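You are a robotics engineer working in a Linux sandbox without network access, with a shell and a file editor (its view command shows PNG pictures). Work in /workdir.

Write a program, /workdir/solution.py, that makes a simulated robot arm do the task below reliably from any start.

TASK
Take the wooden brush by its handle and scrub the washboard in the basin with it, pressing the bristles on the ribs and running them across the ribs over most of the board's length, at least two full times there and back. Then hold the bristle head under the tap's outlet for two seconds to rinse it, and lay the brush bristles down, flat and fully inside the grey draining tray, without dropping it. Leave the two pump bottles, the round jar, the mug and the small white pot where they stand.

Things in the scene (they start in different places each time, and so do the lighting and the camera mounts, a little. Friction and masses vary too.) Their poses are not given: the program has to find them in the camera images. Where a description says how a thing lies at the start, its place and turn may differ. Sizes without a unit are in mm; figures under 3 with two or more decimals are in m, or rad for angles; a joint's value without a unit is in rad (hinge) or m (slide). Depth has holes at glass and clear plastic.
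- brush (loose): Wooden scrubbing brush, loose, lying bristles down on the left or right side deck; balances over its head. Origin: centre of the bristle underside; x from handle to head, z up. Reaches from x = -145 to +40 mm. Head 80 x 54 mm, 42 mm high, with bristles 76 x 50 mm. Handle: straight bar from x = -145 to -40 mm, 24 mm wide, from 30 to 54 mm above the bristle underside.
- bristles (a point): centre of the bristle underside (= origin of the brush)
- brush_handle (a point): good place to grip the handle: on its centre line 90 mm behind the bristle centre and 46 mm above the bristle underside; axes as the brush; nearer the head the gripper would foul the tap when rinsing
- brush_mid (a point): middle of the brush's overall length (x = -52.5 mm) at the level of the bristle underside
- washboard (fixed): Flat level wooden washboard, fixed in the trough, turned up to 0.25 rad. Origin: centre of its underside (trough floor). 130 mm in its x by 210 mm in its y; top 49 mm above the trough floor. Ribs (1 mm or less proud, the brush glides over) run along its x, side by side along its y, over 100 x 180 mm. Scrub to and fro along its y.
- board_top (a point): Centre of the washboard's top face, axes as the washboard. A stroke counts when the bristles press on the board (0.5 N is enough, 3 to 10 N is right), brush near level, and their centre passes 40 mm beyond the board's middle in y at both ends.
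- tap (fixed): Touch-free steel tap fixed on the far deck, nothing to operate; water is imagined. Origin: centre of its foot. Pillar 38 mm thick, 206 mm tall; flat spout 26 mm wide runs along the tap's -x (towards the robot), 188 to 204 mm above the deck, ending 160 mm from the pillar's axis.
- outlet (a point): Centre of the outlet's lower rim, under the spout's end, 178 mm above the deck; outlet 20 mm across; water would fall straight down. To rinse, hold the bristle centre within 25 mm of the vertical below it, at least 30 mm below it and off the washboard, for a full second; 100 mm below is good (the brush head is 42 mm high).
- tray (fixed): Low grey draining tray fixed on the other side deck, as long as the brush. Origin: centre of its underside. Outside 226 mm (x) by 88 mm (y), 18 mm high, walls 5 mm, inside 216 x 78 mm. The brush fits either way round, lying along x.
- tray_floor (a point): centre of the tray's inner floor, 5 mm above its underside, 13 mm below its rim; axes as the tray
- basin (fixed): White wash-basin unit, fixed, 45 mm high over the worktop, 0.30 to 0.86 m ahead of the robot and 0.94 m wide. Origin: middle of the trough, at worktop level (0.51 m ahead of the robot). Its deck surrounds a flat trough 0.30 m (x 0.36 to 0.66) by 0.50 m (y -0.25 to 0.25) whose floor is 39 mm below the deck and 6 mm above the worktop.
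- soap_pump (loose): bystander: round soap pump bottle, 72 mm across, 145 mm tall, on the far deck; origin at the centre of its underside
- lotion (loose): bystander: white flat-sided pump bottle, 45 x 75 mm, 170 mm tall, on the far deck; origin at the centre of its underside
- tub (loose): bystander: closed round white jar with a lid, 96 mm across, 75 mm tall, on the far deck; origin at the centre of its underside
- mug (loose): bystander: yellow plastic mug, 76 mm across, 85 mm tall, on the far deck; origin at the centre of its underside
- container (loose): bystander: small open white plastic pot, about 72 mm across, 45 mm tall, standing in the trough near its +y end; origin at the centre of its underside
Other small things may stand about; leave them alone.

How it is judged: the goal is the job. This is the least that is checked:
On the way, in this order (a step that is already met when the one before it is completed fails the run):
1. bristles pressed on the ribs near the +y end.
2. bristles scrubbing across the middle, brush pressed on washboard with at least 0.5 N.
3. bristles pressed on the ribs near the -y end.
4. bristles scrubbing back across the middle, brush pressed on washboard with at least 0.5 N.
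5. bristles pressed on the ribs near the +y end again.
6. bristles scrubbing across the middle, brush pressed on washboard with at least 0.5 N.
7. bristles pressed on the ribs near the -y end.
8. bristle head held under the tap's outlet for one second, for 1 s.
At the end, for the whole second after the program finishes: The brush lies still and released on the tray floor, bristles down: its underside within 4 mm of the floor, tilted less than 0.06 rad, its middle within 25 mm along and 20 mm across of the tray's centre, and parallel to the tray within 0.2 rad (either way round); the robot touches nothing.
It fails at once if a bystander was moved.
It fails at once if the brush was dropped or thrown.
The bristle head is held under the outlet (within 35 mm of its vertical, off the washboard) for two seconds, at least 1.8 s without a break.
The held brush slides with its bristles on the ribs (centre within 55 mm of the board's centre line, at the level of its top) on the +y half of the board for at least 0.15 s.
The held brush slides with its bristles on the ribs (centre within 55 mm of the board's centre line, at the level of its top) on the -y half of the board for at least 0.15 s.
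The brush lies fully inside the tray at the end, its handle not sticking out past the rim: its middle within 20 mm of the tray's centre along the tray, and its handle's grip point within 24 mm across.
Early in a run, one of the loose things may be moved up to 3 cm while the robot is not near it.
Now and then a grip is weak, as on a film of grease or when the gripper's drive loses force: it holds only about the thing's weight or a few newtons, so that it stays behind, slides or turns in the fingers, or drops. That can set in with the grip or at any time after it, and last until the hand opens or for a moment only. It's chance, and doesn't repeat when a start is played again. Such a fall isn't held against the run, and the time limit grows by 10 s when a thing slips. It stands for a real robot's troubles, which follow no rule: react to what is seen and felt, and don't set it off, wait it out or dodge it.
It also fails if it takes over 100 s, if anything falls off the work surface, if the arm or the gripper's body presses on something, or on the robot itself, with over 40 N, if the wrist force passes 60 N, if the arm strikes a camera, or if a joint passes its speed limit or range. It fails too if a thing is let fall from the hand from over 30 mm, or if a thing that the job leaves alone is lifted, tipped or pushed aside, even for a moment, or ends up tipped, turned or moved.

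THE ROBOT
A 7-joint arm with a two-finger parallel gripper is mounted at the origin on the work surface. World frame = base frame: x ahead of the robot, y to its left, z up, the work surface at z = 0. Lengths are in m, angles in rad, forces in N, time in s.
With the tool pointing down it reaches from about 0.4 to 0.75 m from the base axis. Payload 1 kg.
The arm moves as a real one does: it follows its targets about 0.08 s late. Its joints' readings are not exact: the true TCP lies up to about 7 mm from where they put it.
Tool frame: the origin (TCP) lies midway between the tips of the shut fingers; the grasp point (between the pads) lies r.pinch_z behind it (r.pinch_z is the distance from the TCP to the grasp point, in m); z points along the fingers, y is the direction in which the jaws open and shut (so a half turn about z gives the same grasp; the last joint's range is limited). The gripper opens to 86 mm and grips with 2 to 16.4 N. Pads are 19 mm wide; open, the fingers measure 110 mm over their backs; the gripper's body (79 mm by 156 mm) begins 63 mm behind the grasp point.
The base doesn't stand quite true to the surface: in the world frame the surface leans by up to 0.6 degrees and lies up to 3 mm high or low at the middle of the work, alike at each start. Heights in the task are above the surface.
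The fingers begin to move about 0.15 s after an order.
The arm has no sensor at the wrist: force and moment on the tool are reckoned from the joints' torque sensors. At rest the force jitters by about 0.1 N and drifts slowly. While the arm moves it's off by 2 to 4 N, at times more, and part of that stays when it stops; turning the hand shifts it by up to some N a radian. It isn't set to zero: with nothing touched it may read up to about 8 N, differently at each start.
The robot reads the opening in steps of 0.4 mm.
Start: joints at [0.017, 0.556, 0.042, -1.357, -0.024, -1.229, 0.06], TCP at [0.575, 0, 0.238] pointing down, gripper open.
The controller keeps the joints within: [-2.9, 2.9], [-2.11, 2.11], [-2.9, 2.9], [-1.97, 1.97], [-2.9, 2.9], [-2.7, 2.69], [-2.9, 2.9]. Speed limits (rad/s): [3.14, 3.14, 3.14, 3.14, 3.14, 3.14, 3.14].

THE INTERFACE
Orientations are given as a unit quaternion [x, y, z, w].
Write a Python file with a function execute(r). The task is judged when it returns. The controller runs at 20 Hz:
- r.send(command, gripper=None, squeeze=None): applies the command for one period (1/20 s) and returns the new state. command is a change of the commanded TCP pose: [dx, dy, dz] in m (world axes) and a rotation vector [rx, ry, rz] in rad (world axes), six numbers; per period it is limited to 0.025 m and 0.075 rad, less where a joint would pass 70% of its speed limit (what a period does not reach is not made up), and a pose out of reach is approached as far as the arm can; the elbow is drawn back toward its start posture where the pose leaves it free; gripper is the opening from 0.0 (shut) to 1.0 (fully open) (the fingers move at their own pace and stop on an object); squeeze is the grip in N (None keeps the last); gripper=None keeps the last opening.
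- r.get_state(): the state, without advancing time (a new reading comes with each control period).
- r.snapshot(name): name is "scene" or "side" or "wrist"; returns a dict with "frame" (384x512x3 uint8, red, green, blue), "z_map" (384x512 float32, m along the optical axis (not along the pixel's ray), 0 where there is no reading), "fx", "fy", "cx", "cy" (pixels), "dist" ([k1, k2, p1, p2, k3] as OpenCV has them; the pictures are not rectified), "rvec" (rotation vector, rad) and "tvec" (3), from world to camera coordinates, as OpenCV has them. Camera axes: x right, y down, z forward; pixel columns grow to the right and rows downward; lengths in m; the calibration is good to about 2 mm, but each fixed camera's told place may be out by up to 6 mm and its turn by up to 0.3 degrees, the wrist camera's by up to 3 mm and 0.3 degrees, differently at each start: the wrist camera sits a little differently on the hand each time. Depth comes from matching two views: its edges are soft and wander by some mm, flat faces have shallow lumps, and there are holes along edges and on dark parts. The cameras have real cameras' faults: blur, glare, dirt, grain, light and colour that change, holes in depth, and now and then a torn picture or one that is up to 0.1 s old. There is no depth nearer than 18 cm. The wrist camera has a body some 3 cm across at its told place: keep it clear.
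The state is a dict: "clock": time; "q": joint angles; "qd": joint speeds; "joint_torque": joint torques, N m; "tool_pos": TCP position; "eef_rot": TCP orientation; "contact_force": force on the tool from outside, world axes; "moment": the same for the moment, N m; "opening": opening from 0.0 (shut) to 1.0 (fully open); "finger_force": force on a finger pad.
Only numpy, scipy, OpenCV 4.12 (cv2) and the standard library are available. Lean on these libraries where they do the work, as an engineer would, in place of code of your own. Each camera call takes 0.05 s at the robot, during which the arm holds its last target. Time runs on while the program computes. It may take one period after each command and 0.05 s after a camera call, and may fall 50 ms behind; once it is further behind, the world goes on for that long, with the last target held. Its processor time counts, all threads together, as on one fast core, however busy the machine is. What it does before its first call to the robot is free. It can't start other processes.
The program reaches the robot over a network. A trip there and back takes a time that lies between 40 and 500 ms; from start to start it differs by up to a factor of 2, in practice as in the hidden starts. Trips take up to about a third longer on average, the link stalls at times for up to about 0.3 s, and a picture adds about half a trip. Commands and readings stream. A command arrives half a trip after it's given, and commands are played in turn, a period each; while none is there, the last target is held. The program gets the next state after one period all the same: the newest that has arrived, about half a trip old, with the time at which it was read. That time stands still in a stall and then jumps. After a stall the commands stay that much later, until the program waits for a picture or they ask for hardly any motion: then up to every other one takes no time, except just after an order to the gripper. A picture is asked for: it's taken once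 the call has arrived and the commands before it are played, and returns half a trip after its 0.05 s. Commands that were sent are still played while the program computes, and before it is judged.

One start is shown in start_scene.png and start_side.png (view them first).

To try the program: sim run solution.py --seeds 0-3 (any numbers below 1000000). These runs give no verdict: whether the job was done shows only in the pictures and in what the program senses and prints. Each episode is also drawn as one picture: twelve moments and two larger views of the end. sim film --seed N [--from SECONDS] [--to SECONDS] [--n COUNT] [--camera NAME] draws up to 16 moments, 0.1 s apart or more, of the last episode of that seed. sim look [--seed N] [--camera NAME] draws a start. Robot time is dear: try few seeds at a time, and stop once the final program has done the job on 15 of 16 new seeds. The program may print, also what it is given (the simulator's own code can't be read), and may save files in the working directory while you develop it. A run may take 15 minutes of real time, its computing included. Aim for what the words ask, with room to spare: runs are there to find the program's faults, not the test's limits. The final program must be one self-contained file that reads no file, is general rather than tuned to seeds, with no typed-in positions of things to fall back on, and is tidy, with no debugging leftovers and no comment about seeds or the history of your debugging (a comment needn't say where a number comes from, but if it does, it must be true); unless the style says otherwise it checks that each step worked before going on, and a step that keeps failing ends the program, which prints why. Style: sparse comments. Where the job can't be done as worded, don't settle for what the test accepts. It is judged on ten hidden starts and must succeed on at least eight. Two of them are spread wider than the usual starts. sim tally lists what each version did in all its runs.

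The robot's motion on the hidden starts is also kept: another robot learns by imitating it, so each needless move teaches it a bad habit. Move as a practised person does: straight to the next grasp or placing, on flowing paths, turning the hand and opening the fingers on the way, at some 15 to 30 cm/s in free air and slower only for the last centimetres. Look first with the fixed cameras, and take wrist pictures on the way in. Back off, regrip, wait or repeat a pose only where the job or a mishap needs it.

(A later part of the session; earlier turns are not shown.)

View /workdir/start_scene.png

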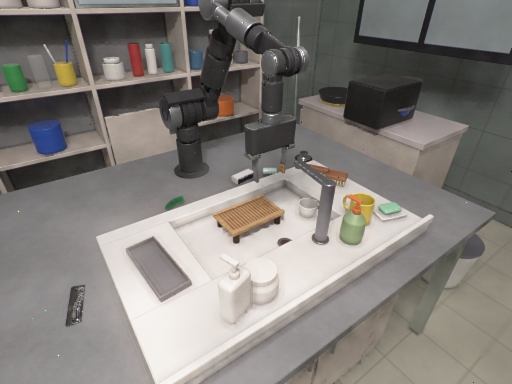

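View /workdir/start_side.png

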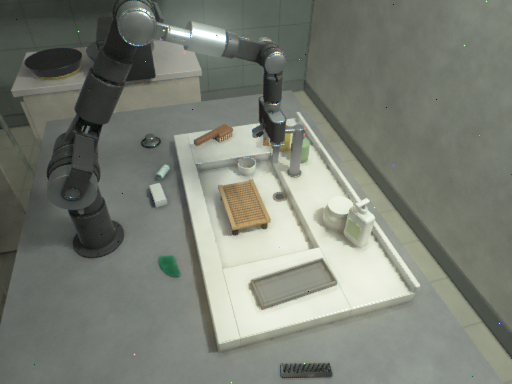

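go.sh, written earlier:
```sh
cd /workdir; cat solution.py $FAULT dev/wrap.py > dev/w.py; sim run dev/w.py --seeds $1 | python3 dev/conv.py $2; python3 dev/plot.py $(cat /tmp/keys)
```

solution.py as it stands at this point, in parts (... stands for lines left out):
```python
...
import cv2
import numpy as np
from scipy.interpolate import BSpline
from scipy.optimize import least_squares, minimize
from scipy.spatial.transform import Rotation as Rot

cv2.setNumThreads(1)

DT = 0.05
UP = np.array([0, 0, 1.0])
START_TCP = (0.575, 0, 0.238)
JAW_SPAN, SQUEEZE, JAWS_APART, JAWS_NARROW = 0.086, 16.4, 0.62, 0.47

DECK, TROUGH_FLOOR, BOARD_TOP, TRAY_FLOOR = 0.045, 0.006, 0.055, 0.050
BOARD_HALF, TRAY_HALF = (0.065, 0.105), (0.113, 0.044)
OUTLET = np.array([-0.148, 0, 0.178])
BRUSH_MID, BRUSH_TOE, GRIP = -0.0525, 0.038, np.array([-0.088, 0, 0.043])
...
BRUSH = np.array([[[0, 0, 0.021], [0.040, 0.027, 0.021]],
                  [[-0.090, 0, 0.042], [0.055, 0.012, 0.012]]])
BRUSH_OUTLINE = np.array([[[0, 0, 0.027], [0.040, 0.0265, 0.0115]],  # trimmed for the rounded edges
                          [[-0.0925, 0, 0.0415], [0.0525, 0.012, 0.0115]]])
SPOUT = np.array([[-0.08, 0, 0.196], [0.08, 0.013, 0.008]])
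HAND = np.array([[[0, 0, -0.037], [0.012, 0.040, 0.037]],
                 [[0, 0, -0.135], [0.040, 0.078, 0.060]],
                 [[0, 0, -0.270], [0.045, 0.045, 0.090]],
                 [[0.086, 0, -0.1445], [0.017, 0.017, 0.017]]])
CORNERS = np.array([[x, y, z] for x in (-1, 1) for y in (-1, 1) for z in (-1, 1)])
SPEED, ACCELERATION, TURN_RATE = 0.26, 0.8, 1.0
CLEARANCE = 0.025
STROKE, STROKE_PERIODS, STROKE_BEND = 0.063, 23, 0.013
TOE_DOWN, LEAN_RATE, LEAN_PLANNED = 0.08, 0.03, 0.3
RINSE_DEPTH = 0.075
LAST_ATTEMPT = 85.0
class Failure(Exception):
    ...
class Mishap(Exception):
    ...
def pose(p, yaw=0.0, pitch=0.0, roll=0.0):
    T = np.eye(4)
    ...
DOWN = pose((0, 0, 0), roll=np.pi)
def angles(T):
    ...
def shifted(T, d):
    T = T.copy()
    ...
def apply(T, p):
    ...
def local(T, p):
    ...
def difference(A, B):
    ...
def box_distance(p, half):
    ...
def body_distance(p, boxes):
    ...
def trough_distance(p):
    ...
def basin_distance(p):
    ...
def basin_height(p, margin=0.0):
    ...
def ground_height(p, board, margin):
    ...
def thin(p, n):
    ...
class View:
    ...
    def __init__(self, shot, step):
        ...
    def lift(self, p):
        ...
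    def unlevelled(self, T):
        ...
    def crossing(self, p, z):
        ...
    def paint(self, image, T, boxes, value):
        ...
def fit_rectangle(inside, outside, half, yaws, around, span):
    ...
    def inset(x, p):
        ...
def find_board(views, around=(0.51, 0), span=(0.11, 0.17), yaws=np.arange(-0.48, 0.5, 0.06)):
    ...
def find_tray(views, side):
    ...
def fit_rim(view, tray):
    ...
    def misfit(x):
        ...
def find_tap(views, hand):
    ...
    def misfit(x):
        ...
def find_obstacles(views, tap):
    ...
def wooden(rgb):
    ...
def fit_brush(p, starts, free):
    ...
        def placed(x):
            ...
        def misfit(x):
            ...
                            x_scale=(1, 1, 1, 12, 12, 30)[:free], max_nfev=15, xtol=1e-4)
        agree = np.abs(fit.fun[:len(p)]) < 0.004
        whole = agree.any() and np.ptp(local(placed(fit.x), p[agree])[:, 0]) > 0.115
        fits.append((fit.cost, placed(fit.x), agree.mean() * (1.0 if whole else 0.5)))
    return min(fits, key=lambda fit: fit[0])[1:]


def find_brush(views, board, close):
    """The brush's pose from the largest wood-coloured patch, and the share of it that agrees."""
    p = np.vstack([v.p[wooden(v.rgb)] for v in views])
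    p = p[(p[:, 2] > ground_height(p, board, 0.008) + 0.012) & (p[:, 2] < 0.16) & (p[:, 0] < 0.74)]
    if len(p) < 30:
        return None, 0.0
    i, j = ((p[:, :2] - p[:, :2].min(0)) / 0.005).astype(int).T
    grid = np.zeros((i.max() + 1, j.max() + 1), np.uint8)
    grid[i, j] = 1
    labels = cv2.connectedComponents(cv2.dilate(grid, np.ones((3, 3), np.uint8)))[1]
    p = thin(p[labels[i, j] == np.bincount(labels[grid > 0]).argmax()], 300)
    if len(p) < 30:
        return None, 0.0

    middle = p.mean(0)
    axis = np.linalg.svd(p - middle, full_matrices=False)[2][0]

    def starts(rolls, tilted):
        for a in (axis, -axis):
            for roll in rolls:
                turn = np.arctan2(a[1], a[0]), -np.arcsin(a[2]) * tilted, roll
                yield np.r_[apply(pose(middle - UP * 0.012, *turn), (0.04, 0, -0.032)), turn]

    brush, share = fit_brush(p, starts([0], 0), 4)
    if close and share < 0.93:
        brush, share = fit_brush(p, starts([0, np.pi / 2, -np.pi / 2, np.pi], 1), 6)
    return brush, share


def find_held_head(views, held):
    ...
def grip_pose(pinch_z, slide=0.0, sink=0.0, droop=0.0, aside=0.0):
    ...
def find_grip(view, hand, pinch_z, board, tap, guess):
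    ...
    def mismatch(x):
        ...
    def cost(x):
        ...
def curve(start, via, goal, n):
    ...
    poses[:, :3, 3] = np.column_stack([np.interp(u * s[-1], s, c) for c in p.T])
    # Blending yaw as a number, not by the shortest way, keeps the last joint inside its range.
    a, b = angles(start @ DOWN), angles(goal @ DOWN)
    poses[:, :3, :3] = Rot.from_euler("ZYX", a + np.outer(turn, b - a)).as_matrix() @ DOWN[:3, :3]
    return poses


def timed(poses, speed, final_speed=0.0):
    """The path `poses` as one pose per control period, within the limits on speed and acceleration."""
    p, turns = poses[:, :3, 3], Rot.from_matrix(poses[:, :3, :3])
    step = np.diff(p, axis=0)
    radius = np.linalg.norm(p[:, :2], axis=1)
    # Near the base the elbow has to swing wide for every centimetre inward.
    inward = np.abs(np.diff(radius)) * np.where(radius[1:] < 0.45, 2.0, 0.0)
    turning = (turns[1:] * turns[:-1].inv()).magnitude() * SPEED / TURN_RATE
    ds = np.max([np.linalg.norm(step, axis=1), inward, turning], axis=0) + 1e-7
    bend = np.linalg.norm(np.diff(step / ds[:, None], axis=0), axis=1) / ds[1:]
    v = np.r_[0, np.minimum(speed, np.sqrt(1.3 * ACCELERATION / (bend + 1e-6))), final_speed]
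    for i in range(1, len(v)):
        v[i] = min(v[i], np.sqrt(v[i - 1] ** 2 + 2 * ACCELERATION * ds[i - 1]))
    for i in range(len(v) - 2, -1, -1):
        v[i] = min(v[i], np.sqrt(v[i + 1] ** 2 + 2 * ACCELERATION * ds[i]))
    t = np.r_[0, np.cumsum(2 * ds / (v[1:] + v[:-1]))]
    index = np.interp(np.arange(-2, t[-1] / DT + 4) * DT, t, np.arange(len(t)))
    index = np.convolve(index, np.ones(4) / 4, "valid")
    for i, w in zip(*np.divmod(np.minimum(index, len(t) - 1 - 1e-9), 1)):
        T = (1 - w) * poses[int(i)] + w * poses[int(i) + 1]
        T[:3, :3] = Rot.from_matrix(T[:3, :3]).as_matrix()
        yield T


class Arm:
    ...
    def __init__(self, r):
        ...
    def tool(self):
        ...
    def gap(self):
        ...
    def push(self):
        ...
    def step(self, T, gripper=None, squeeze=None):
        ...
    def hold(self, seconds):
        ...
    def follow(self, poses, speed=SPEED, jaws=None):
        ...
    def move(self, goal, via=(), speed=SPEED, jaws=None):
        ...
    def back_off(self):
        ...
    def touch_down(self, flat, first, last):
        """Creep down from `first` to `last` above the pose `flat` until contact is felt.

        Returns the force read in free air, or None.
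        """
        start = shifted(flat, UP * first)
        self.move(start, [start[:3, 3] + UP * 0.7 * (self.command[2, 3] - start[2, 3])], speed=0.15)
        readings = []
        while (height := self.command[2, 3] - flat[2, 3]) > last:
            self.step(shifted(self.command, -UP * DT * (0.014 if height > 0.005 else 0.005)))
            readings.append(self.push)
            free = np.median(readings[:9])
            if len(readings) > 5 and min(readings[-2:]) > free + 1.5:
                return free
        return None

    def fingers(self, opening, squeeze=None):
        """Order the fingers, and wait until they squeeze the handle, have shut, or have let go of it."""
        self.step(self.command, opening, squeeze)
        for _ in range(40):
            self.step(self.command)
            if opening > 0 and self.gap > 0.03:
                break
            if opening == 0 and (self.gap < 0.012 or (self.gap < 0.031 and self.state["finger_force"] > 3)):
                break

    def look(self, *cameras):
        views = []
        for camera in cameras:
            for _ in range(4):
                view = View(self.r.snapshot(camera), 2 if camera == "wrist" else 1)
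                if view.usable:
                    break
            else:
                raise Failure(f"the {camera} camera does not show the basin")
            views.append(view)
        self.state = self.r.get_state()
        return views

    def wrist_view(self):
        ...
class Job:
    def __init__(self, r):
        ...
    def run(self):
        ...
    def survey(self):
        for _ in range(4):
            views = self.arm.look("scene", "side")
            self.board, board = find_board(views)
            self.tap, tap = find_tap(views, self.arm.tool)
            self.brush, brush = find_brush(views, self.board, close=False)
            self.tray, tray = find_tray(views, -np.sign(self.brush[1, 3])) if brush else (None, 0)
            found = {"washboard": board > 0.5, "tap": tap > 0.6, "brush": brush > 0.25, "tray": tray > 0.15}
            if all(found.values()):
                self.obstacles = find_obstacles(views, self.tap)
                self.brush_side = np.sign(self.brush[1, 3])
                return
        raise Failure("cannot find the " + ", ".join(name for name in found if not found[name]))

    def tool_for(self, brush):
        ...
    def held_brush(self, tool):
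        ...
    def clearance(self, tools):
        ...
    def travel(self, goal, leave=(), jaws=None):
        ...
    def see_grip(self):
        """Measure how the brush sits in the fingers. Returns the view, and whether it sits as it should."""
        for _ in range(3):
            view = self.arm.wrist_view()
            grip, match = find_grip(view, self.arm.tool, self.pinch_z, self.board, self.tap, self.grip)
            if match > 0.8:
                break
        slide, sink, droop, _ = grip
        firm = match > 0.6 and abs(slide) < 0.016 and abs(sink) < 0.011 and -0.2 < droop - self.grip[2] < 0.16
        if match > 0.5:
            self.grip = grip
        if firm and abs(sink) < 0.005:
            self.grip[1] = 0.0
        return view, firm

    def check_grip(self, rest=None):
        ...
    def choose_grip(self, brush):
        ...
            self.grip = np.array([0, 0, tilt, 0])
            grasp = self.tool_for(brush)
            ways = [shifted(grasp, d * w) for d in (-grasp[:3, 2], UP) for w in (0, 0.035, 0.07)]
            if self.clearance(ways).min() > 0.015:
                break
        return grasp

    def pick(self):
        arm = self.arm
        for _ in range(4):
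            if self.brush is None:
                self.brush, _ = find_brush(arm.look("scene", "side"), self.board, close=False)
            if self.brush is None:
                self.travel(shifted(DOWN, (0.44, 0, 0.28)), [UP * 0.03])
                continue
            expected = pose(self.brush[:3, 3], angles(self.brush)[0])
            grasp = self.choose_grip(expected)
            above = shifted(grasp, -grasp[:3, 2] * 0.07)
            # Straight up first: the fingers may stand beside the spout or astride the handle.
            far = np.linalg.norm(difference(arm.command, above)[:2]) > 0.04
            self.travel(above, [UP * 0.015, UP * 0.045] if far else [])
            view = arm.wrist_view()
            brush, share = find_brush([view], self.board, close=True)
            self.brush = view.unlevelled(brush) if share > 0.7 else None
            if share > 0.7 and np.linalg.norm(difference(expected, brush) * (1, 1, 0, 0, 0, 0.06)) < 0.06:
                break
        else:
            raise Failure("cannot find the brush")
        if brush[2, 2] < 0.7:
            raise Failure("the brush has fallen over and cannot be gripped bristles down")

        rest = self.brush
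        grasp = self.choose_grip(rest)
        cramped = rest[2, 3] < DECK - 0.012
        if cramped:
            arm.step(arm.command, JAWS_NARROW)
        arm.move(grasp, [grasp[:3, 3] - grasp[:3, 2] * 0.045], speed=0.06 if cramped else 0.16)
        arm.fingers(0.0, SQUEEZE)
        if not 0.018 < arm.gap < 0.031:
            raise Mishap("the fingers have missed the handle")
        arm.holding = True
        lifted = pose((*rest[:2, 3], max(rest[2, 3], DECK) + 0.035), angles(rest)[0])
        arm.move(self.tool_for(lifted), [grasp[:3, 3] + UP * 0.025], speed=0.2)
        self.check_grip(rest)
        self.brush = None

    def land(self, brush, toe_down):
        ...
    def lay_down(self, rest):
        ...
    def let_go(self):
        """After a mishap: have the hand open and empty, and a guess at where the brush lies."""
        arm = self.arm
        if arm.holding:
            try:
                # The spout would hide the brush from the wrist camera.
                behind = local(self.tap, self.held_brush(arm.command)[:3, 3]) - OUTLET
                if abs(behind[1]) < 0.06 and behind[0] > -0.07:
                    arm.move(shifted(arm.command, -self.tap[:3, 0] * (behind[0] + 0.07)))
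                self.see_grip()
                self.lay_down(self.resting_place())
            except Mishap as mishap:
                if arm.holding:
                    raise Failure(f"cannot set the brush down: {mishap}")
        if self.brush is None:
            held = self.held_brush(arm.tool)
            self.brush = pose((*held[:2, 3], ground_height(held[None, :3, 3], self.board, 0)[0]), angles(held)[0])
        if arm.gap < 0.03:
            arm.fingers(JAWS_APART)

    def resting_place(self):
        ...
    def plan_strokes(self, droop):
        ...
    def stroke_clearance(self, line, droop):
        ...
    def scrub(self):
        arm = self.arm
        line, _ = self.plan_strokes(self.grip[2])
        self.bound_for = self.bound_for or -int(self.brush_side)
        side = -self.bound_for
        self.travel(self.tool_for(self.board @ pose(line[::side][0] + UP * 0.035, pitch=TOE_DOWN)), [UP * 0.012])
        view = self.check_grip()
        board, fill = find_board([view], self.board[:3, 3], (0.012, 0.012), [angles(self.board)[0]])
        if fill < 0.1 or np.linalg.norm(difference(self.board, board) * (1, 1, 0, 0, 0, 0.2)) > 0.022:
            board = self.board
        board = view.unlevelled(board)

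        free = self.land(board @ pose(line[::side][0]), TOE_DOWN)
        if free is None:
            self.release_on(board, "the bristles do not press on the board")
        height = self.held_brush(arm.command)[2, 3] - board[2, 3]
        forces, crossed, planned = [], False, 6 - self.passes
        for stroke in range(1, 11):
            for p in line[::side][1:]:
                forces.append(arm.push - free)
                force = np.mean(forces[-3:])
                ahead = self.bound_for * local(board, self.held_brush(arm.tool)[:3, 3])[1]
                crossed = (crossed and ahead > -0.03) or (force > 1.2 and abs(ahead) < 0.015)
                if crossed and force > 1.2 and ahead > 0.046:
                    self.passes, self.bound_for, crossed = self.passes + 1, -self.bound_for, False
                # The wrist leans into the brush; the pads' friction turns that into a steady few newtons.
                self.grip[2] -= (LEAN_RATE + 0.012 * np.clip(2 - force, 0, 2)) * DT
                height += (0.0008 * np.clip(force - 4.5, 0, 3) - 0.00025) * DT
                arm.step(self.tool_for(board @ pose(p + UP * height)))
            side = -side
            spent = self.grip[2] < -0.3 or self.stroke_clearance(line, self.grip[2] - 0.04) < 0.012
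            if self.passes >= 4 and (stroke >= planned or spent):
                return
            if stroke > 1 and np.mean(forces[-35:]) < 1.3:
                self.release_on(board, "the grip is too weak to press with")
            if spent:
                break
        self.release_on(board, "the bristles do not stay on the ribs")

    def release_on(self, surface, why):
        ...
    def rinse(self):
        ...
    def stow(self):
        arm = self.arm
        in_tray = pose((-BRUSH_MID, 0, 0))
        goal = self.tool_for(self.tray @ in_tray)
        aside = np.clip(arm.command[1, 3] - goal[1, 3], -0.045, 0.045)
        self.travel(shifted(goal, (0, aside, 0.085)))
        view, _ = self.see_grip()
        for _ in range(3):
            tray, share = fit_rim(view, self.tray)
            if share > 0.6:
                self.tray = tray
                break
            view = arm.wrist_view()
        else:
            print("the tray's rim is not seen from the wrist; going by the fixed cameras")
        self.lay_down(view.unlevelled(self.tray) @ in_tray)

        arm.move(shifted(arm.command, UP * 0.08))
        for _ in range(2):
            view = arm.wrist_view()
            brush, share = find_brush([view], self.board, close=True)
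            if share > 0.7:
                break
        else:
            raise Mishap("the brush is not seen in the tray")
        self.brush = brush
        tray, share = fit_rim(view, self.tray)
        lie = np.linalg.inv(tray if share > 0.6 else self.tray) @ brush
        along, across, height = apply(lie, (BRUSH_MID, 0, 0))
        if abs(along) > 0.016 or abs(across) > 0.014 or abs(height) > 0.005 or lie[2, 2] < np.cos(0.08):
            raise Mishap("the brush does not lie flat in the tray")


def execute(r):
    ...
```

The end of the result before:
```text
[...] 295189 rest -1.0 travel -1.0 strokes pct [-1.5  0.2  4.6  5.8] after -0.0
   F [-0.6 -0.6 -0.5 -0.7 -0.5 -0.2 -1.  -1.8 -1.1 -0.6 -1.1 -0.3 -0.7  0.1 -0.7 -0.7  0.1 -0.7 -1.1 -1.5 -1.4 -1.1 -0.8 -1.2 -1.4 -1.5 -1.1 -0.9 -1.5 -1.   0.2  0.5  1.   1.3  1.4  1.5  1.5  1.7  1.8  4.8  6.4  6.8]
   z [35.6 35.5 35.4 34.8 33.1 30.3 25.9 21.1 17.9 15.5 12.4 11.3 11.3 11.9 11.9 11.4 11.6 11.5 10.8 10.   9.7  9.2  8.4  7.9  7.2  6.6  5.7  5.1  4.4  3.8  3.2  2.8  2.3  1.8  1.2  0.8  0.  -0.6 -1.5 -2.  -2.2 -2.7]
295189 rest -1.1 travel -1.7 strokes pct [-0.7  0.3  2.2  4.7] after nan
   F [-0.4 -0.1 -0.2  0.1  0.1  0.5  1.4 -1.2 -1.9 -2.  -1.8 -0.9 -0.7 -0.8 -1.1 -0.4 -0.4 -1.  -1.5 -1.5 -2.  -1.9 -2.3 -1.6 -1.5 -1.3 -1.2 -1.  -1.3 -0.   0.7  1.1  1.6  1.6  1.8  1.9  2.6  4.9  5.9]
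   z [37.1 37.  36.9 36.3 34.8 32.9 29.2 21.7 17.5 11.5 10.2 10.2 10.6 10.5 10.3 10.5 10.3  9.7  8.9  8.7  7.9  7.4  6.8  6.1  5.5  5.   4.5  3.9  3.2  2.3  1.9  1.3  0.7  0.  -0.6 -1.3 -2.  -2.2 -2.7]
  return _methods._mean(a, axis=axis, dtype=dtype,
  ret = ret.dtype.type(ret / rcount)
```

```bash
cd /workdir; cat > dev/ed.py <<'E'
s=open('/workdir/solution.py').read()
def rep(a,b):
    global s
    assert s.count(a)==1,(a,s.count(a))
    s=s.replace(a,b)
def between(a,b,new):
    global s
    i=s.index(a);j=s.index(b,i);s=s[:i]+new+s[j:]
def save():open('/workdir/solution.py','w').write(s)
E
python3 - <<'E'
import sys;sys.path.insert(0,'dev')
from ed import *
rep("def timed(poses, speed, final_speed=0.0):","def timed(poses, speed):");rep("+ 1e-6))), final_speed]","+ 1e-6))), 0]")
rep("radius = np.linalg.norm(p[:, :2], axis=1)","radius = np.linalg.norm(p[:, :2] - WRIST_LENGTH * poses[:, :2, 2], axis=1)")
rep("START_TCP = (0.575, 0, 0.238)","START_TCP, WRIST_LENGTH = (0.575, 0, 0.238), 0.309")
between("        start = shifted(flat, UP * first)","    def fingers(",'''        at_rest, start = self.push, shifted(flat, UP * first)
        self.move(start, [start[:3, 3] + UP * 0.7 * (self.command[2, 3] - start[2, 3])], speed=0.15)
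        readings = []
        while (height := self.command[2, 3] - flat[2, 3]) > last:
            self.step(shifted(self.command, -UP * DT * (0.014 if height > 0.005 else 0.005)))
            readings.append(self.push)
            free = (at_rest + np.median(readings[:14])) / 2
            if self.tool[2, 3] < start[2, 3] and min(readings[-2:]) > free + 1.8:
                return free
        return None

''')
between("        forces, crossed, planned =","                forces.append",'''        forces, crossed, planned, dip = [], False, 6 - self.passes, 0.0
        for stroke in range(1, 11):
            # Joint friction holds the hand low one way and high the other: follow a low stroke with a deeper one.
            low = arm.command[2, 3] - arm.tool[2, 3] + 0.0007 if stroke > 1 else 0.0
            dips = np.interp(np.linspace(0, 1, STROKE_PERIODS), (0.08, 0.36), (dip, np.clip(0.8 * low, -0.002, 0.003)))
            for p, dip in zip(line[::side][1:], dips):
''')
rep("- 0.00025) * DT\n                arm.step(self.tool_for(board @ pose(p + UP * height)))","- (0.001 if height > 0.005 else 0.0002)) * DT\n                arm.step(self.tool_for(board @ pose(p + UP * (height - dip))))")
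rep('''            if stroke > 1 and np.mean(forces[-35:]) < 1.3:''','''            if arm.state["finger_force"] < 0.6 * SQUEEZE or (stroke > 1 and np.percentile(forces[-40:], 85) < 1.7):''')
save()
E
cat > dev/f1.py <<'E'

_plan=None
def FAULT(s,tag,g,sq):
    # weak squeeze from a chosen moment until the hand opens
    global _plan
    if _plan is None:_plan=list(PLANS[int(abs(_cur['job'].board[1,3])*1e4)%len(PLANS)] if isinstance(PLANS,list) else PLANS['all']);print('faults',_plan);s.n=0;s.w=False
    if g is not None and g>0 and s.w:s.w=False
    if _plan and tag==_plan[0][0] and _cur['job'].arm.holding:
        s.n+=1
        if s.n>=_plan[0][1]:
            k=_plan.pop(0)[2];s.n=0;print('  fault',k,tag,round(_cur['job'].arm.state['clock'],1))
            if k=='weak':s.w=True
            if k=='drop':s.drop=8
    if getattr(s,'drop',0):
        s.drop-=1;return (.45 if s.drop else 0.),sq
    return g,(2.0 if s.w else sq)
PLANS={'all':[('/pick',1,'weak'),('/rinse/travel',20,'weak'),('/stow/travel',5,'weak')]}
E
FAULT=dev/f1.py bash dev/go.sh 2,13
```

View /workdir/pics/plot.png

```text
seed 2: ran (71.41 s, 0.99 s of it while the program computed)
  {'wrist_N': 55.87, 'joint_speed': 0.42}
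    log 333505
        0.8 find_board [539.8, -97.1, 55.0, 0.158, 0.0, 0.0] 0.96 (22 ms)
        0.8 find_tap [745.7, 39.4, 45.0, 0.132, 0.0, 0.0] 0.95 (12 ms)
        0.8 find_brush [502.8, -389.8, 45.1, -0.159, 0.0, 0.0] 0.94 (24 ms)
        0.8 find_tray [524.0, 369.1, 50.0, -0.237, 0.0, 0.0] 0.41 (16 ms)
        3.9 find_brush [517.7, -381.6, 44.8, -0.222, 0.0, 0.0] 1.00 (24 ms)
        6.9 find_grip [0.0058, 0.0025, 0.5233, -0.0011] 0.99 (48 ms)
       10.3 find_brush [513.1, -379.5, 44.8, -0.196, 0.0, 0.0] 1.00 (32 ms)
       13.0 find_grip [-0.0003, -0.0001, 0.1766, -0.0002] 0.98 (38 ms)
       14.9 find_grip [-0.0002, 0.0017, 0.1554, 0.0005] 0.98 (23 ms)
       14.9 find_board [530.7, -92.1, 55.0, 0.169, 0.0, 0.0] 0.38 (24 ms)
       16.4 touch felt 9.6 cmd 4.4 free -3.4044604049954152
            passes 4 grip [-0.     0.    -0.173  0.   ]
       28.3 find_held_head None 0.00 (1 ms)
       29.2 find_held_head None 0.00 (0 ms)
       30.6 find_grip [0.0096, 0.0037, 1.1262, -0.0001] 0.94 (41 ms)
       37.3 find_brush [515.1, -355.7, 44.6, 0.0, 0.0, 0.0] 1.00 (22 ms)
       40.2 find_grip [-0.0017, 0.0022, -0.0031, -0.0008] 0.99 (24 ms)
       45.1 find_held_head [1.7624, 0.457, 1.1748] 0.00 (11 ms)
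       47.4 find_grip [-0.035, 0.0043, 1.5113, 0.0131] 0.39 (42 ms)
       49.3 find_brush [489.4, 177.1, 47.1, -0.808, 1.256, -1.279] 0.41 (178 ms)
       50.3 find_brush [498.2, 160.8, 68.2, -2.874, 0.0, 0.0] 0.15 (20 ms)
       54.4 find_brush [542.2, 136.3, 139.7, -0.997, -0.012, -2.995] 0.50 (199 ms)
       55.5 find_brush [550.3, 134.5, 61.6, -1.098, 0.0, 0.0] 0.13 (28 ms)
       61.2 find_brush [501.0, 219.7, 121.1, 0.731, -1.5, 1.38] 0.49 (120 ms)
       62.2 find_brush [499.1, 162.5, 65.8, -2.762, 0.0, 0.0] 0.15 (21 ms)
       65.3 find_brush [520.3, 269.0, 77.3, 2.207, -0.009, -1.624] 0.50 (139 ms)
       66.3 find_brush [499.5, 160.8, 67.8, -2.739, 0.0, 0.0] 0.15 (25 ms)
       67.4 find_brush [572.6, 111.8, 139.4, -0.889, -0.001, -3.028] 0.50 (131 ms)
       68.4 find_brush [495.0, 172.5, 65.2, -2.581, 0.0, 0.0] 0.17 (30 ms)
       69.9 find_brush [521.2, 268.9, 76.9, 2.195, -0.007, -1.621] 0.50 (135 ms)
      end
    faults [('/pick', 1, 'weak'), ('/rinse/travel', 20, 'weak'), ('/stow/travel', 5, 'weak')]
      fault weak /pick 5.6
    9.0 s: the brush has slipped in the fingers
      fault weak /rinse/travel 25.4
    29.2 s: the brush head is not seen under the outlet
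      fault weak /stow/travel 45.3
    47.5 s: the brush has left the fingers
    58.6 s: the hand ran into something
    60.0 s: the hand ran into something
    stopped: cannot find the brush
seed 13: ran (51.18 s, 0.92 s of it while the program computed)
  {'wrist_N': 18.74, 'joint_speed': 0.29}
    log 319549
        0.6 find_board [552.5, -30.7, 55.0, -0.116, 0.0, 0.0] 0.97 (21 ms)
        0.6 find_tap [754.6, -3.586, 45.0, 0.02, 0.0, 0.0] 0.99 (8 ms)
        0.6 find_brush [636.8, 328.1, 44.3, 0.01, 0.0, 0.0] 0.85 (24 ms)
        0.6 find_tray [577.7, -336.8, 50.0, 0.217, 0.0, 0.0] 0.95 (36 ms)
        3.5 find_brush [627.8, 304.1, 44.6, 0.046, 0.0, 0.0] 1.00 (26 ms)
        6.3 find_grip [0.0035, 0.0009, 0.6245, 0.0006] 0.97 (48 ms)
        9.9 find_brush [624.7, 305.4, 44.6, 0.039, 0.0, 0.0] 1.00 (28 ms)
       12.5 find_grip [-0.0003, 0.0005, 0.2247, 0.0022] 0.98 (34 ms)
       14.6 find_grip [-0.0004, -0.0001, 0.231, -0.0001] 0.99 (31 ms)
       14.6 find_board [548.2, -23.2, 55.0, -0.118, 0.0, 0.0] 0.42 (33 ms)
       16.2 touch felt 7.3 cmd 3.9 free -2.320729328398583
            passes 5 grip [-0.     0.    -0.066 -0.   ]
       27.1 find_held_head None 0.00 (0 ms)
       27.8 find_held_head None 0.00 (1 ms)
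       29.1 find_grip [0.0222, 0.009, 1.3442, 0.0008] 0.93 (56 ms)
       36.1 find_brush [501.8, 352.1, 44.6, -0.042, 0.0, 0.0] 1.00 (29 ms)
       38.8 find_grip [-0.0013, 0.0019, 0.0281, 0.0008] 0.99 (24 ms)
       43.3 find_held_head [1.1523, -2.1401, 1.3336] 0.00 (7 ms)
       45.5 find_grip [-0.0243, 0.0002, 1.719, -0.0078] 0.25 (35 ms)
       47.2 find_brush [506.3, -172.6, 38.2, 1.155, 0.257, 1.45] 0.98 (232 ms)
       49.6 find_brush [517.3, -172.0, 38.5, 1.041, 0.245, 1.426] 0.96 (266 ms)
      end
    faults [('/pick', 1, 'weak'), ('/rinse/travel', 20, 'weak'), ('/stow/travel', 5, 'weak')]
      fault weak /pick 5.2
    8.6 s: the brush has slipped in the fingers
      fault weak /rinse/travel 24.1
    27.8 s: the brush head is not seen under the outlet
      fault weak /stow/travel 43.5
    45.5 s: the brush has left the fingers
    stopped: the brush has fallen over and cannot be gripped bristles down
    lie [-58.1 136.5   0.9] passes 5
2 run
['film_46']
```

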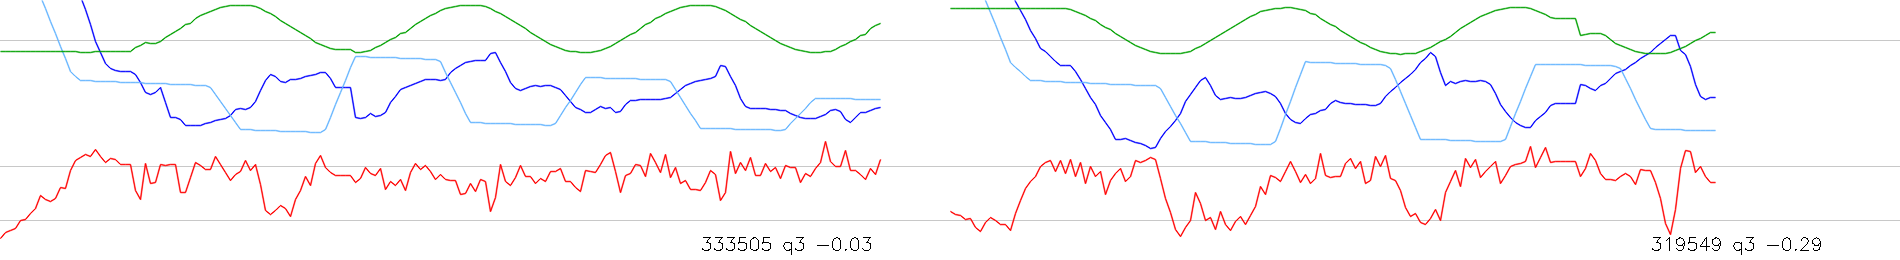

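```bash
cd /workdir; sim film --seed 2 --from 45.4 --to 60 --n 16 --camera scene
```

View /workdir/pics/film_46_2.png

View /workdir/pics/film_46_13.png

```text
picture: /workdir/pics/part_4_2.png
```

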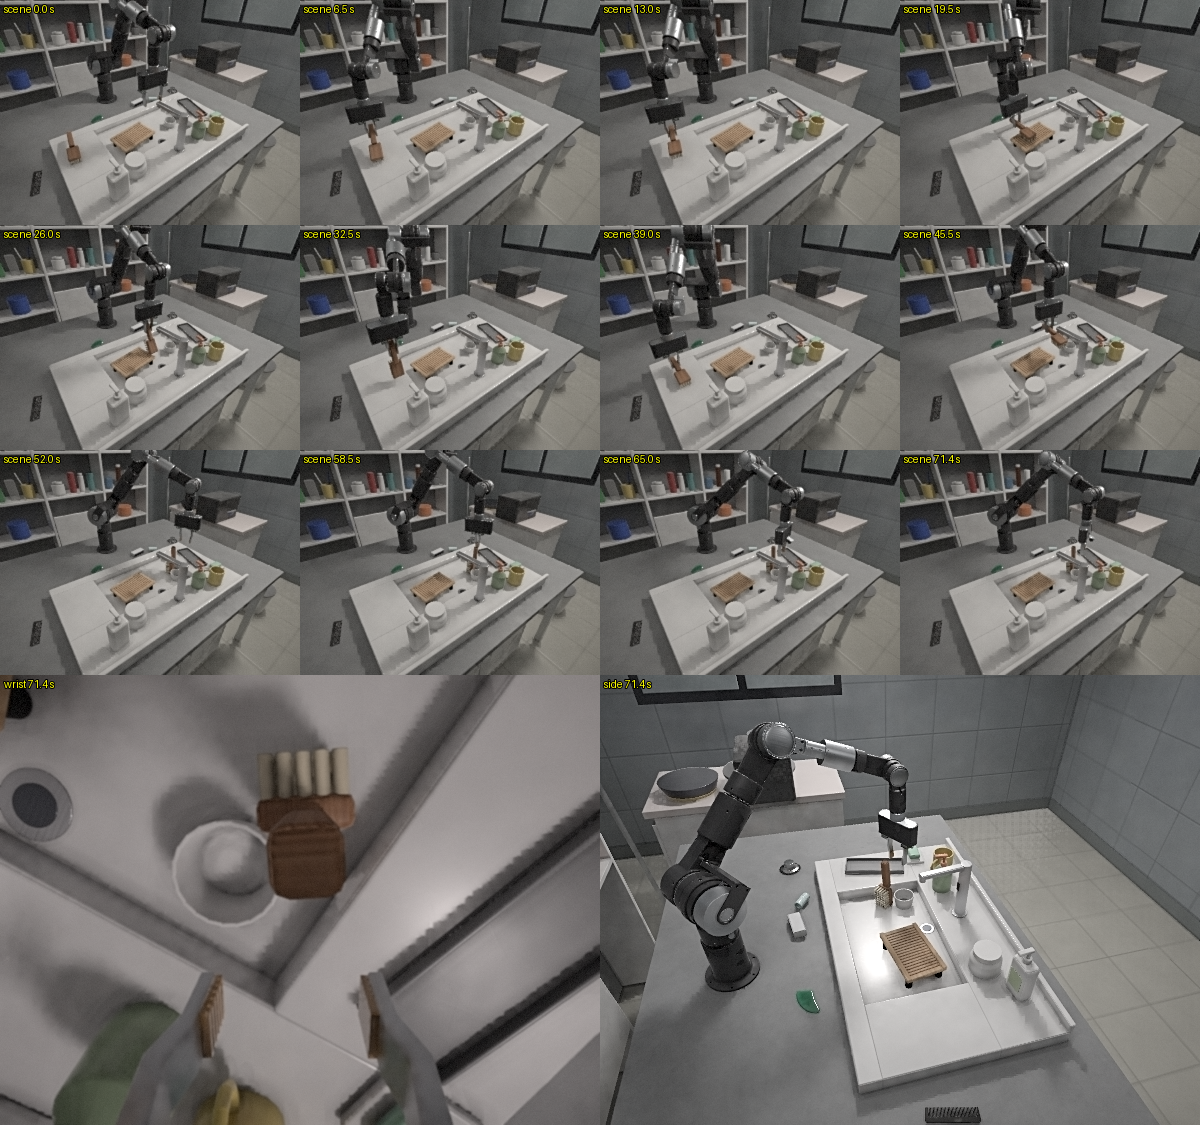

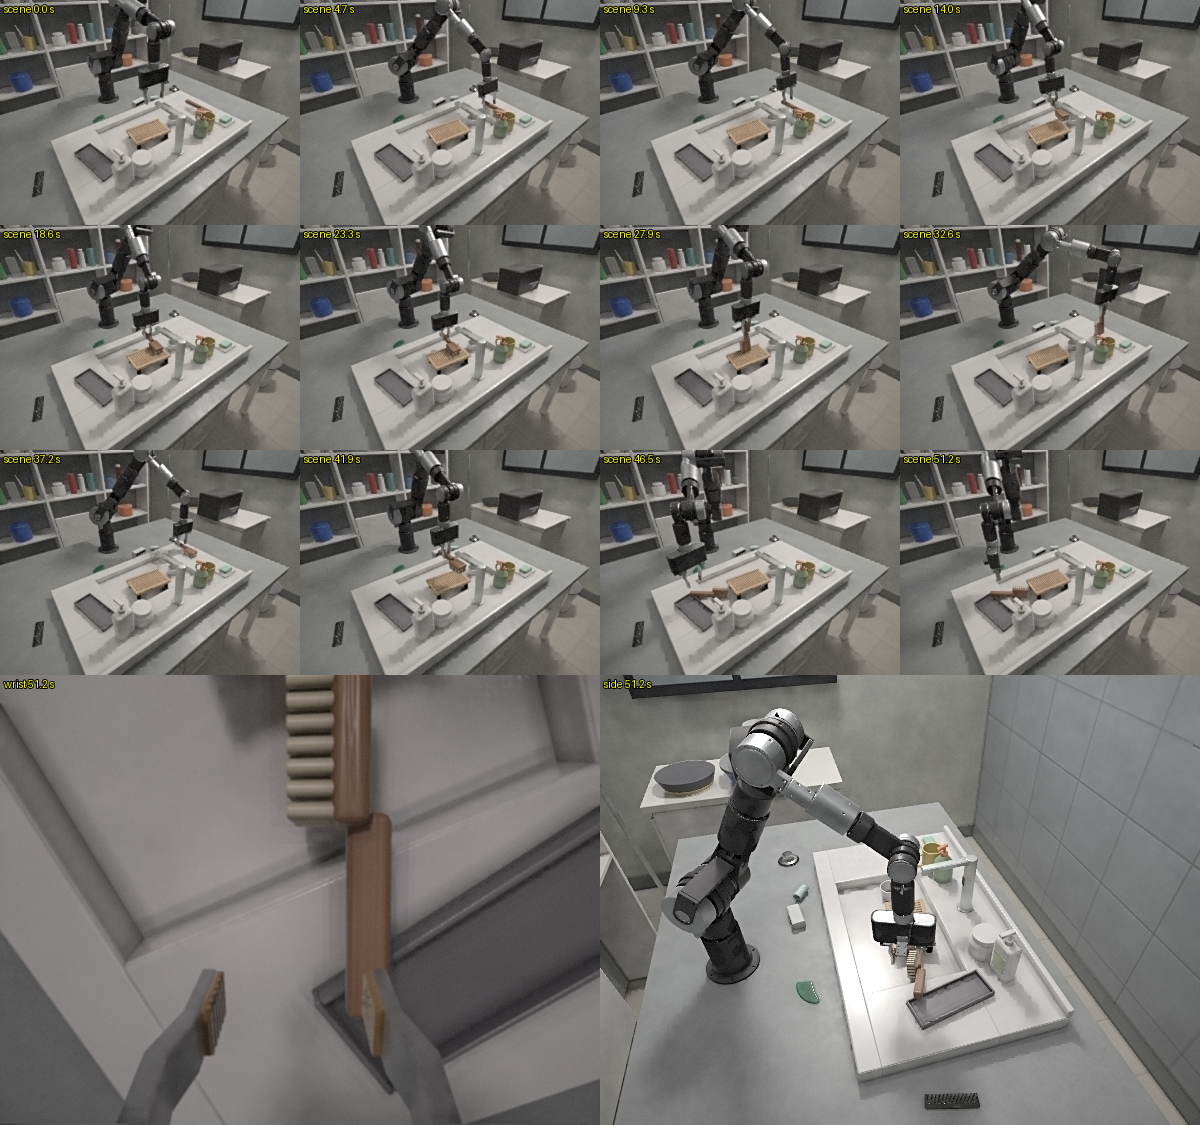

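```bash
cd /workdir; python3 - <<'E'
import sys;sys.path.insert(0,'dev')
from ed import *
rep("np.clip(0.8 * low, -0.002, 0.003)","np.clip(0.8 * low, -0.001, 0.003)")
rep("self.travel(shifted(goal, (0, aside, 0.085)))","self.travel(shifted(goal, (0, aside, 0.125)), [(-0.012, 0, 0.012)])")
rep("def find_brush(views, board, close):","def find_brush(views, board, hand, upright_share):")
rep('''    """The brush's pose from the largest wood-coloured patch, and the share of it that agrees."""''','''    """The brush's pose from the largest wood-coloured patch, and the share of it that agrees.

    Other poses than bristles down are tried if less than `upright_share` agrees with that one.
    """''')
rep("& (p[:, 2] < 0.16) & (p[:, 0] < 0.74)]\n","& (p[:, 2] < 0.24) & (p[:, 0] < 0.74)]\n    p = p[(body_distance(local(hand, p), HAND) > 0.012) & ((p[:, 2] < 0.15) | (p[:, 0] < 0.64))]\n")
rep("if close and share < 0.93:","if share < upright_share:")
rep("find_brush(views, self.board, close=False)","find_brush(views, self.board, self.arm.tool, 0)")
s0='''        for _ in range(4):
            if self.brush is None:
                self.brush, _ ='''
between(s0,"            expected = pose(",'''        for _ in range(3):
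            if self.brush is None:
                self.search()
''')
import ed
ed.s=ed.s.replace("find_brush([view], self.board, close=True)","find_brush([view], self.board, arm.tool, 0.93)")
rep('''    def pick(self):''','''    def search(self):
        """Lift the hand out of the way and find a dropped brush with the fixed cameras."""
        arm = self.arm
        for _ in range(2):
            x, y, z = arm.command[:3, 3]
            out_of_sight = shifted(DOWN, (max(x - 0.05, 0.42), y, min(z + 0.09, 0.3)))
            self.travel(out_of_sight, [UP * 0.02])
            arm.hold(0.15)
            brush, share = find_brush(arm.look("scene", "side"), self.board, arm.tool, 0.6)
            if share > 0.3 and abs(brush[2, 0]) > 0.7:
                raise Failure("the brush has landed on its end and cannot be gripped bristles down")
            if share > 0.3:
                self.brush = brush
                return
        raise Failure("cannot find the brush")

    def pick(self):''')
between("        if self.brush is None:\n            held =","        if arm.gap < 0.03:","")
rep(", and a guess at where the brush lies","")
rep('''        if match > 0.5:
            self.grip = grip
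''','''        if match <= 0.5:
            self.arm.hold(0.5)  # long enough for the fingers to shut if the brush is gone
            raise Failure("something is between the fingers, but it does not look like the brush")
        self.grip = grip
''')
save()
E
grep -n "close=" solution.py; sed -i 's/^PLANS=.*/PLANS={"all":[("\/scrub",40,"weak"),("\/stow\/travel",5,"weak")]}/' dev/f1.py; FAULT=dev/f1.py bash dev/go.sh 2,13
```

```text
seed 2: ran (57.44 s, 0.62 s of it while the program computed)
  {'wrist_N': 4.43, 'joint_speed': 0.41}
    log 333505
        0.8 find_board [539.8, -97.1, 55.0, 0.158, 0.0, 0.0] 0.96 (21 ms)
        0.8 find_tap [745.7, 39.4, 45.0, 0.132, 0.0, 0.0] 0.95 (5 ms)
        0.8 find_brush [502.8, -389.8, 45.1, -0.159, 0.0, 0.0] 0.94 (32 ms)
        0.8 find_tray [524.0, 369.1, 50.0, -0.237, 0.0, 0.0] 0.41 (20 ms)
        3.9 find_brush [518.8, -378.6, 44.8, -0.175, 0.0, 0.0] 1.00 (19 ms)
        6.9 find_grip [-0.0004, -0.0003, 0.1734, 0.0013] 0.97 (22 ms)
        8.8 find_grip [-0.0009, 0.0004, 0.1595, 0.0013] 0.97 (30 ms)
        8.8 find_board [530.7, -91.7, 55.0, 0.166, 0.0, 0.0] 0.38 (24 ms)
       10.6 touch felt 6.1 cmd 3.1 free -3.4925588622336488
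       15.1 find_brush [528.5, -154.8, 54.8, 0.128, 0.0, 0.0] 1.00 (27 ms)
       17.8 find_grip [-0.0016, 0.001, 0.1753, -0.0012] 0.98 (31 ms)
       19.6 find_grip [-0.0013, 0.0008, 0.1725, -0.0009] 0.99 (29 ms)
       19.6 find_board [528.6, -94.4, 55.0, 0.166, 0.0, 0.0] 0.62 (28 ms)
       21.2 touch felt 8.9 cmd 4.1 free -3.6346912476690694
            passes 4 grip [-0.001  0.    -0.121 -0.001]
       32.0 find_held_head [1.3798, -0.243, -0.0295] 0.00 (8 ms)
       34.4 find_grip [0.0456, 0.0006, 1.342, 0.0007] 0.88 (29 ms)
       34.4 fit_rim [517.5, 367.8, 50.0, -0.226, 0.0, 0.0] 1.00 (12 ms)
       41.3 find_brush [508.1, 368.7, 49.7, -0.252, 0.0, 0.0] 1.00 (19 ms)
       41.3 fit_rim [517.5, 368.1, 50.0, -0.232, 0.0, 0.0] 1.00 (12 ms)
       42.6 find_brush [508.2, 368.7, 49.7, -0.257, 0.0, 0.0] 1.00 (24 ms)
       45.3 find_grip [0.0147, 0.0018, 0.4458, 0.0004] 0.93 (37 ms)
       47.3 find_brush [506.3, 365.0, 49.7, -0.31, 0.0, 0.0] 1.00 (21 ms)
       50.0 find_grip [-0.0019, 0.0018, 0.0617, 0.0003] 0.99 (19 ms)
       51.6 find_grip [-0.003, 0.002, 0.0664, -0.0004] 0.99 (22 ms)
       51.6 fit_rim [517.8, 368.5, 50.0, -0.234, 0.0, 0.0] 1.00 (12 ms)
       54.0 touch felt 3.5 cmd 0.5 free -3.5596654068443714
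       56.0 find_brush [571.1, 357.0, 49.7, -0.231, 0.0, 0.0] 1.00 (17 ms)
       56.0 fit_rim [518.0, 368.2, 50.0, -0.233, 0.0, 0.0] 1.00 (12 ms)
      end
    faults [('/scrub', 40, 'weak'), ('/stow/travel', 5, 'weak')]
      fault weak /scrub 12.4
    12.9 s: the grip is too weak to press with
      fault weak /stow/travel 32.2
    41.3 s: the brush does not lie flat in the tray
    45.4 s: the brush has left the fingers
    done
    lie [ 1.9  1.1 -0.3] passes 4
seed 13: ran (61.44 s, 0.23 s of it while the program computed)
  {'wrist_N': 14.3, 'joint_speed': 0.5}
    log 319549
        0.6 find_board [552.5, -30.7, 55.0, -0.116, 0.0, 0.0] 0.97 (20 ms)
        0.6 find_tap [754.6, -3.586, 45.0, 0.02, 0.0, 0.0] 0.99 (8 ms)
        0.6 find_brush [636.8, 328.1, 44.3, 0.01, 0.0, 0.0] 0.85 (24 ms)
        0.6 find_tray [577.7, -336.8, 50.0, 0.217, 0.0, 0.0] 0.95 (32 ms)
        3.4 find_brush [627.2, 303.8, 44.7, 0.04, 0.0, 0.0] 1.00 (20 ms)
        6.2 find_grip [-0.0011, 0.0009, 0.2657, 0.0003] 0.97 (34 ms)
        8.4 find_grip [-0.0007, 0.0024, 0.2373, -0.0002] 0.99 (33 ms)
        8.4 find_board [547.8, -25.5, 55.0, -0.119, 0.0, 0.0] 0.50 (24 ms)
        9.7 touch felt 11.0 cmd 5.6 free -1.238139169991652
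       14.1 find_brush [546.0, 38.5, 54.6, -0.088, 0.0, 0.0] 1.00 (19 ms)
       16.6 find_grip [-0.0017, 0.0013, 0.2401, 0.0003] 0.98 (23 ms)
       18.2 find_grip [-0.0016, 0.001, 0.2029, 0.0007] 0.99 (26 ms)
       18.2 find_board [549.5, -21.9, 55.0, -0.113, 0.0, 0.0] 0.45 (20 ms)
       19.5 touch felt 11.1 cmd 5.6 free -0.7564077922390487
       29.2 find_brush [537.3, -83.0, 54.6, -0.098, 0.0, 0.0] 1.00 (32 ms)
       31.7 find_grip [-0.0016, 0.0014, 0.2336, -0.0001] 0.99 (22 ms)
       33.0 find_grip [-0.001, 0.0005, 0.2313, 0.0014] 0.98 (23 ms)
       33.0 find_board [549.7, -22.1, 55.0, -0.115, 0.0, 0.0] 0.44 (24 ms)
       34.6 touch felt 7.1 cmd 3.6 free -0.40887259372182105
            passes 5 grip [-0.001  0.     0.022  0.001]
       41.8 find_held_head [-0.2423, -1.9665, -1.1174] 0.00 (6 ms)
       44.0 find_grip [0.0451, 0.0034, 1.5424, -0.0] 0.87 (35 ms)
       44.0 fit_rim [580.4, -326.9, 50.0, 0.209, 0.0, 0.0] 1.00 (12 ms)
       50.6 find_brush [573.1, -326.0, 49.7, 0.214, 0.0, 0.0] 1.00 (19 ms)
       50.6 fit_rim [580.6, -327.8, 50.0, 0.215, 0.0, 0.0] 1.00 (12 ms)
       51.6 find_brush [573.7, -326.5, 49.6, 0.209, 0.0, 0.0] 1.00 (20 ms)
       54.2 find_grip [-0.0015, 0.0009, -0.0065, 0.0009] 0.99 (18 ms)
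       55.8 find_grip [-0.0026, 0.0012, 0.002, 0.0008] 0.99 (21 ms)
       55.8 fit_rim [581.3, -327.4, 50.0, 0.222, 0.0, 0.0] 1.00 (12 ms)
       58.2 touch felt 2.9 cmd 0.2 free -0.41939942980017964
       60.0 find_brush [635.2, -317.8, 49.6, 0.209, 0.0, 0.0] 1.00 (27 ms)
       60.0 fit_rim [580.7, -328.0, 50.0, 0.214, 0.0, 0.0] 1.00 (12 ms)
      end
    faults [('/scrub', 40, 'weak'), ('/stow/travel', 5, 'weak')]
      fault weak /scrub 11.5
    12.0 s: the grip is too weak to press with
    26.4 s: the bristles do not stay on the ribs
      fault weak /stow/travel 42.0
    50.6 s: the brush does not lie flat in the tray
    done
    lie [ 2.2 -1.7 -0.4] passes 5
2 run
['film_48']
```

View /workdir/pics/plot.png

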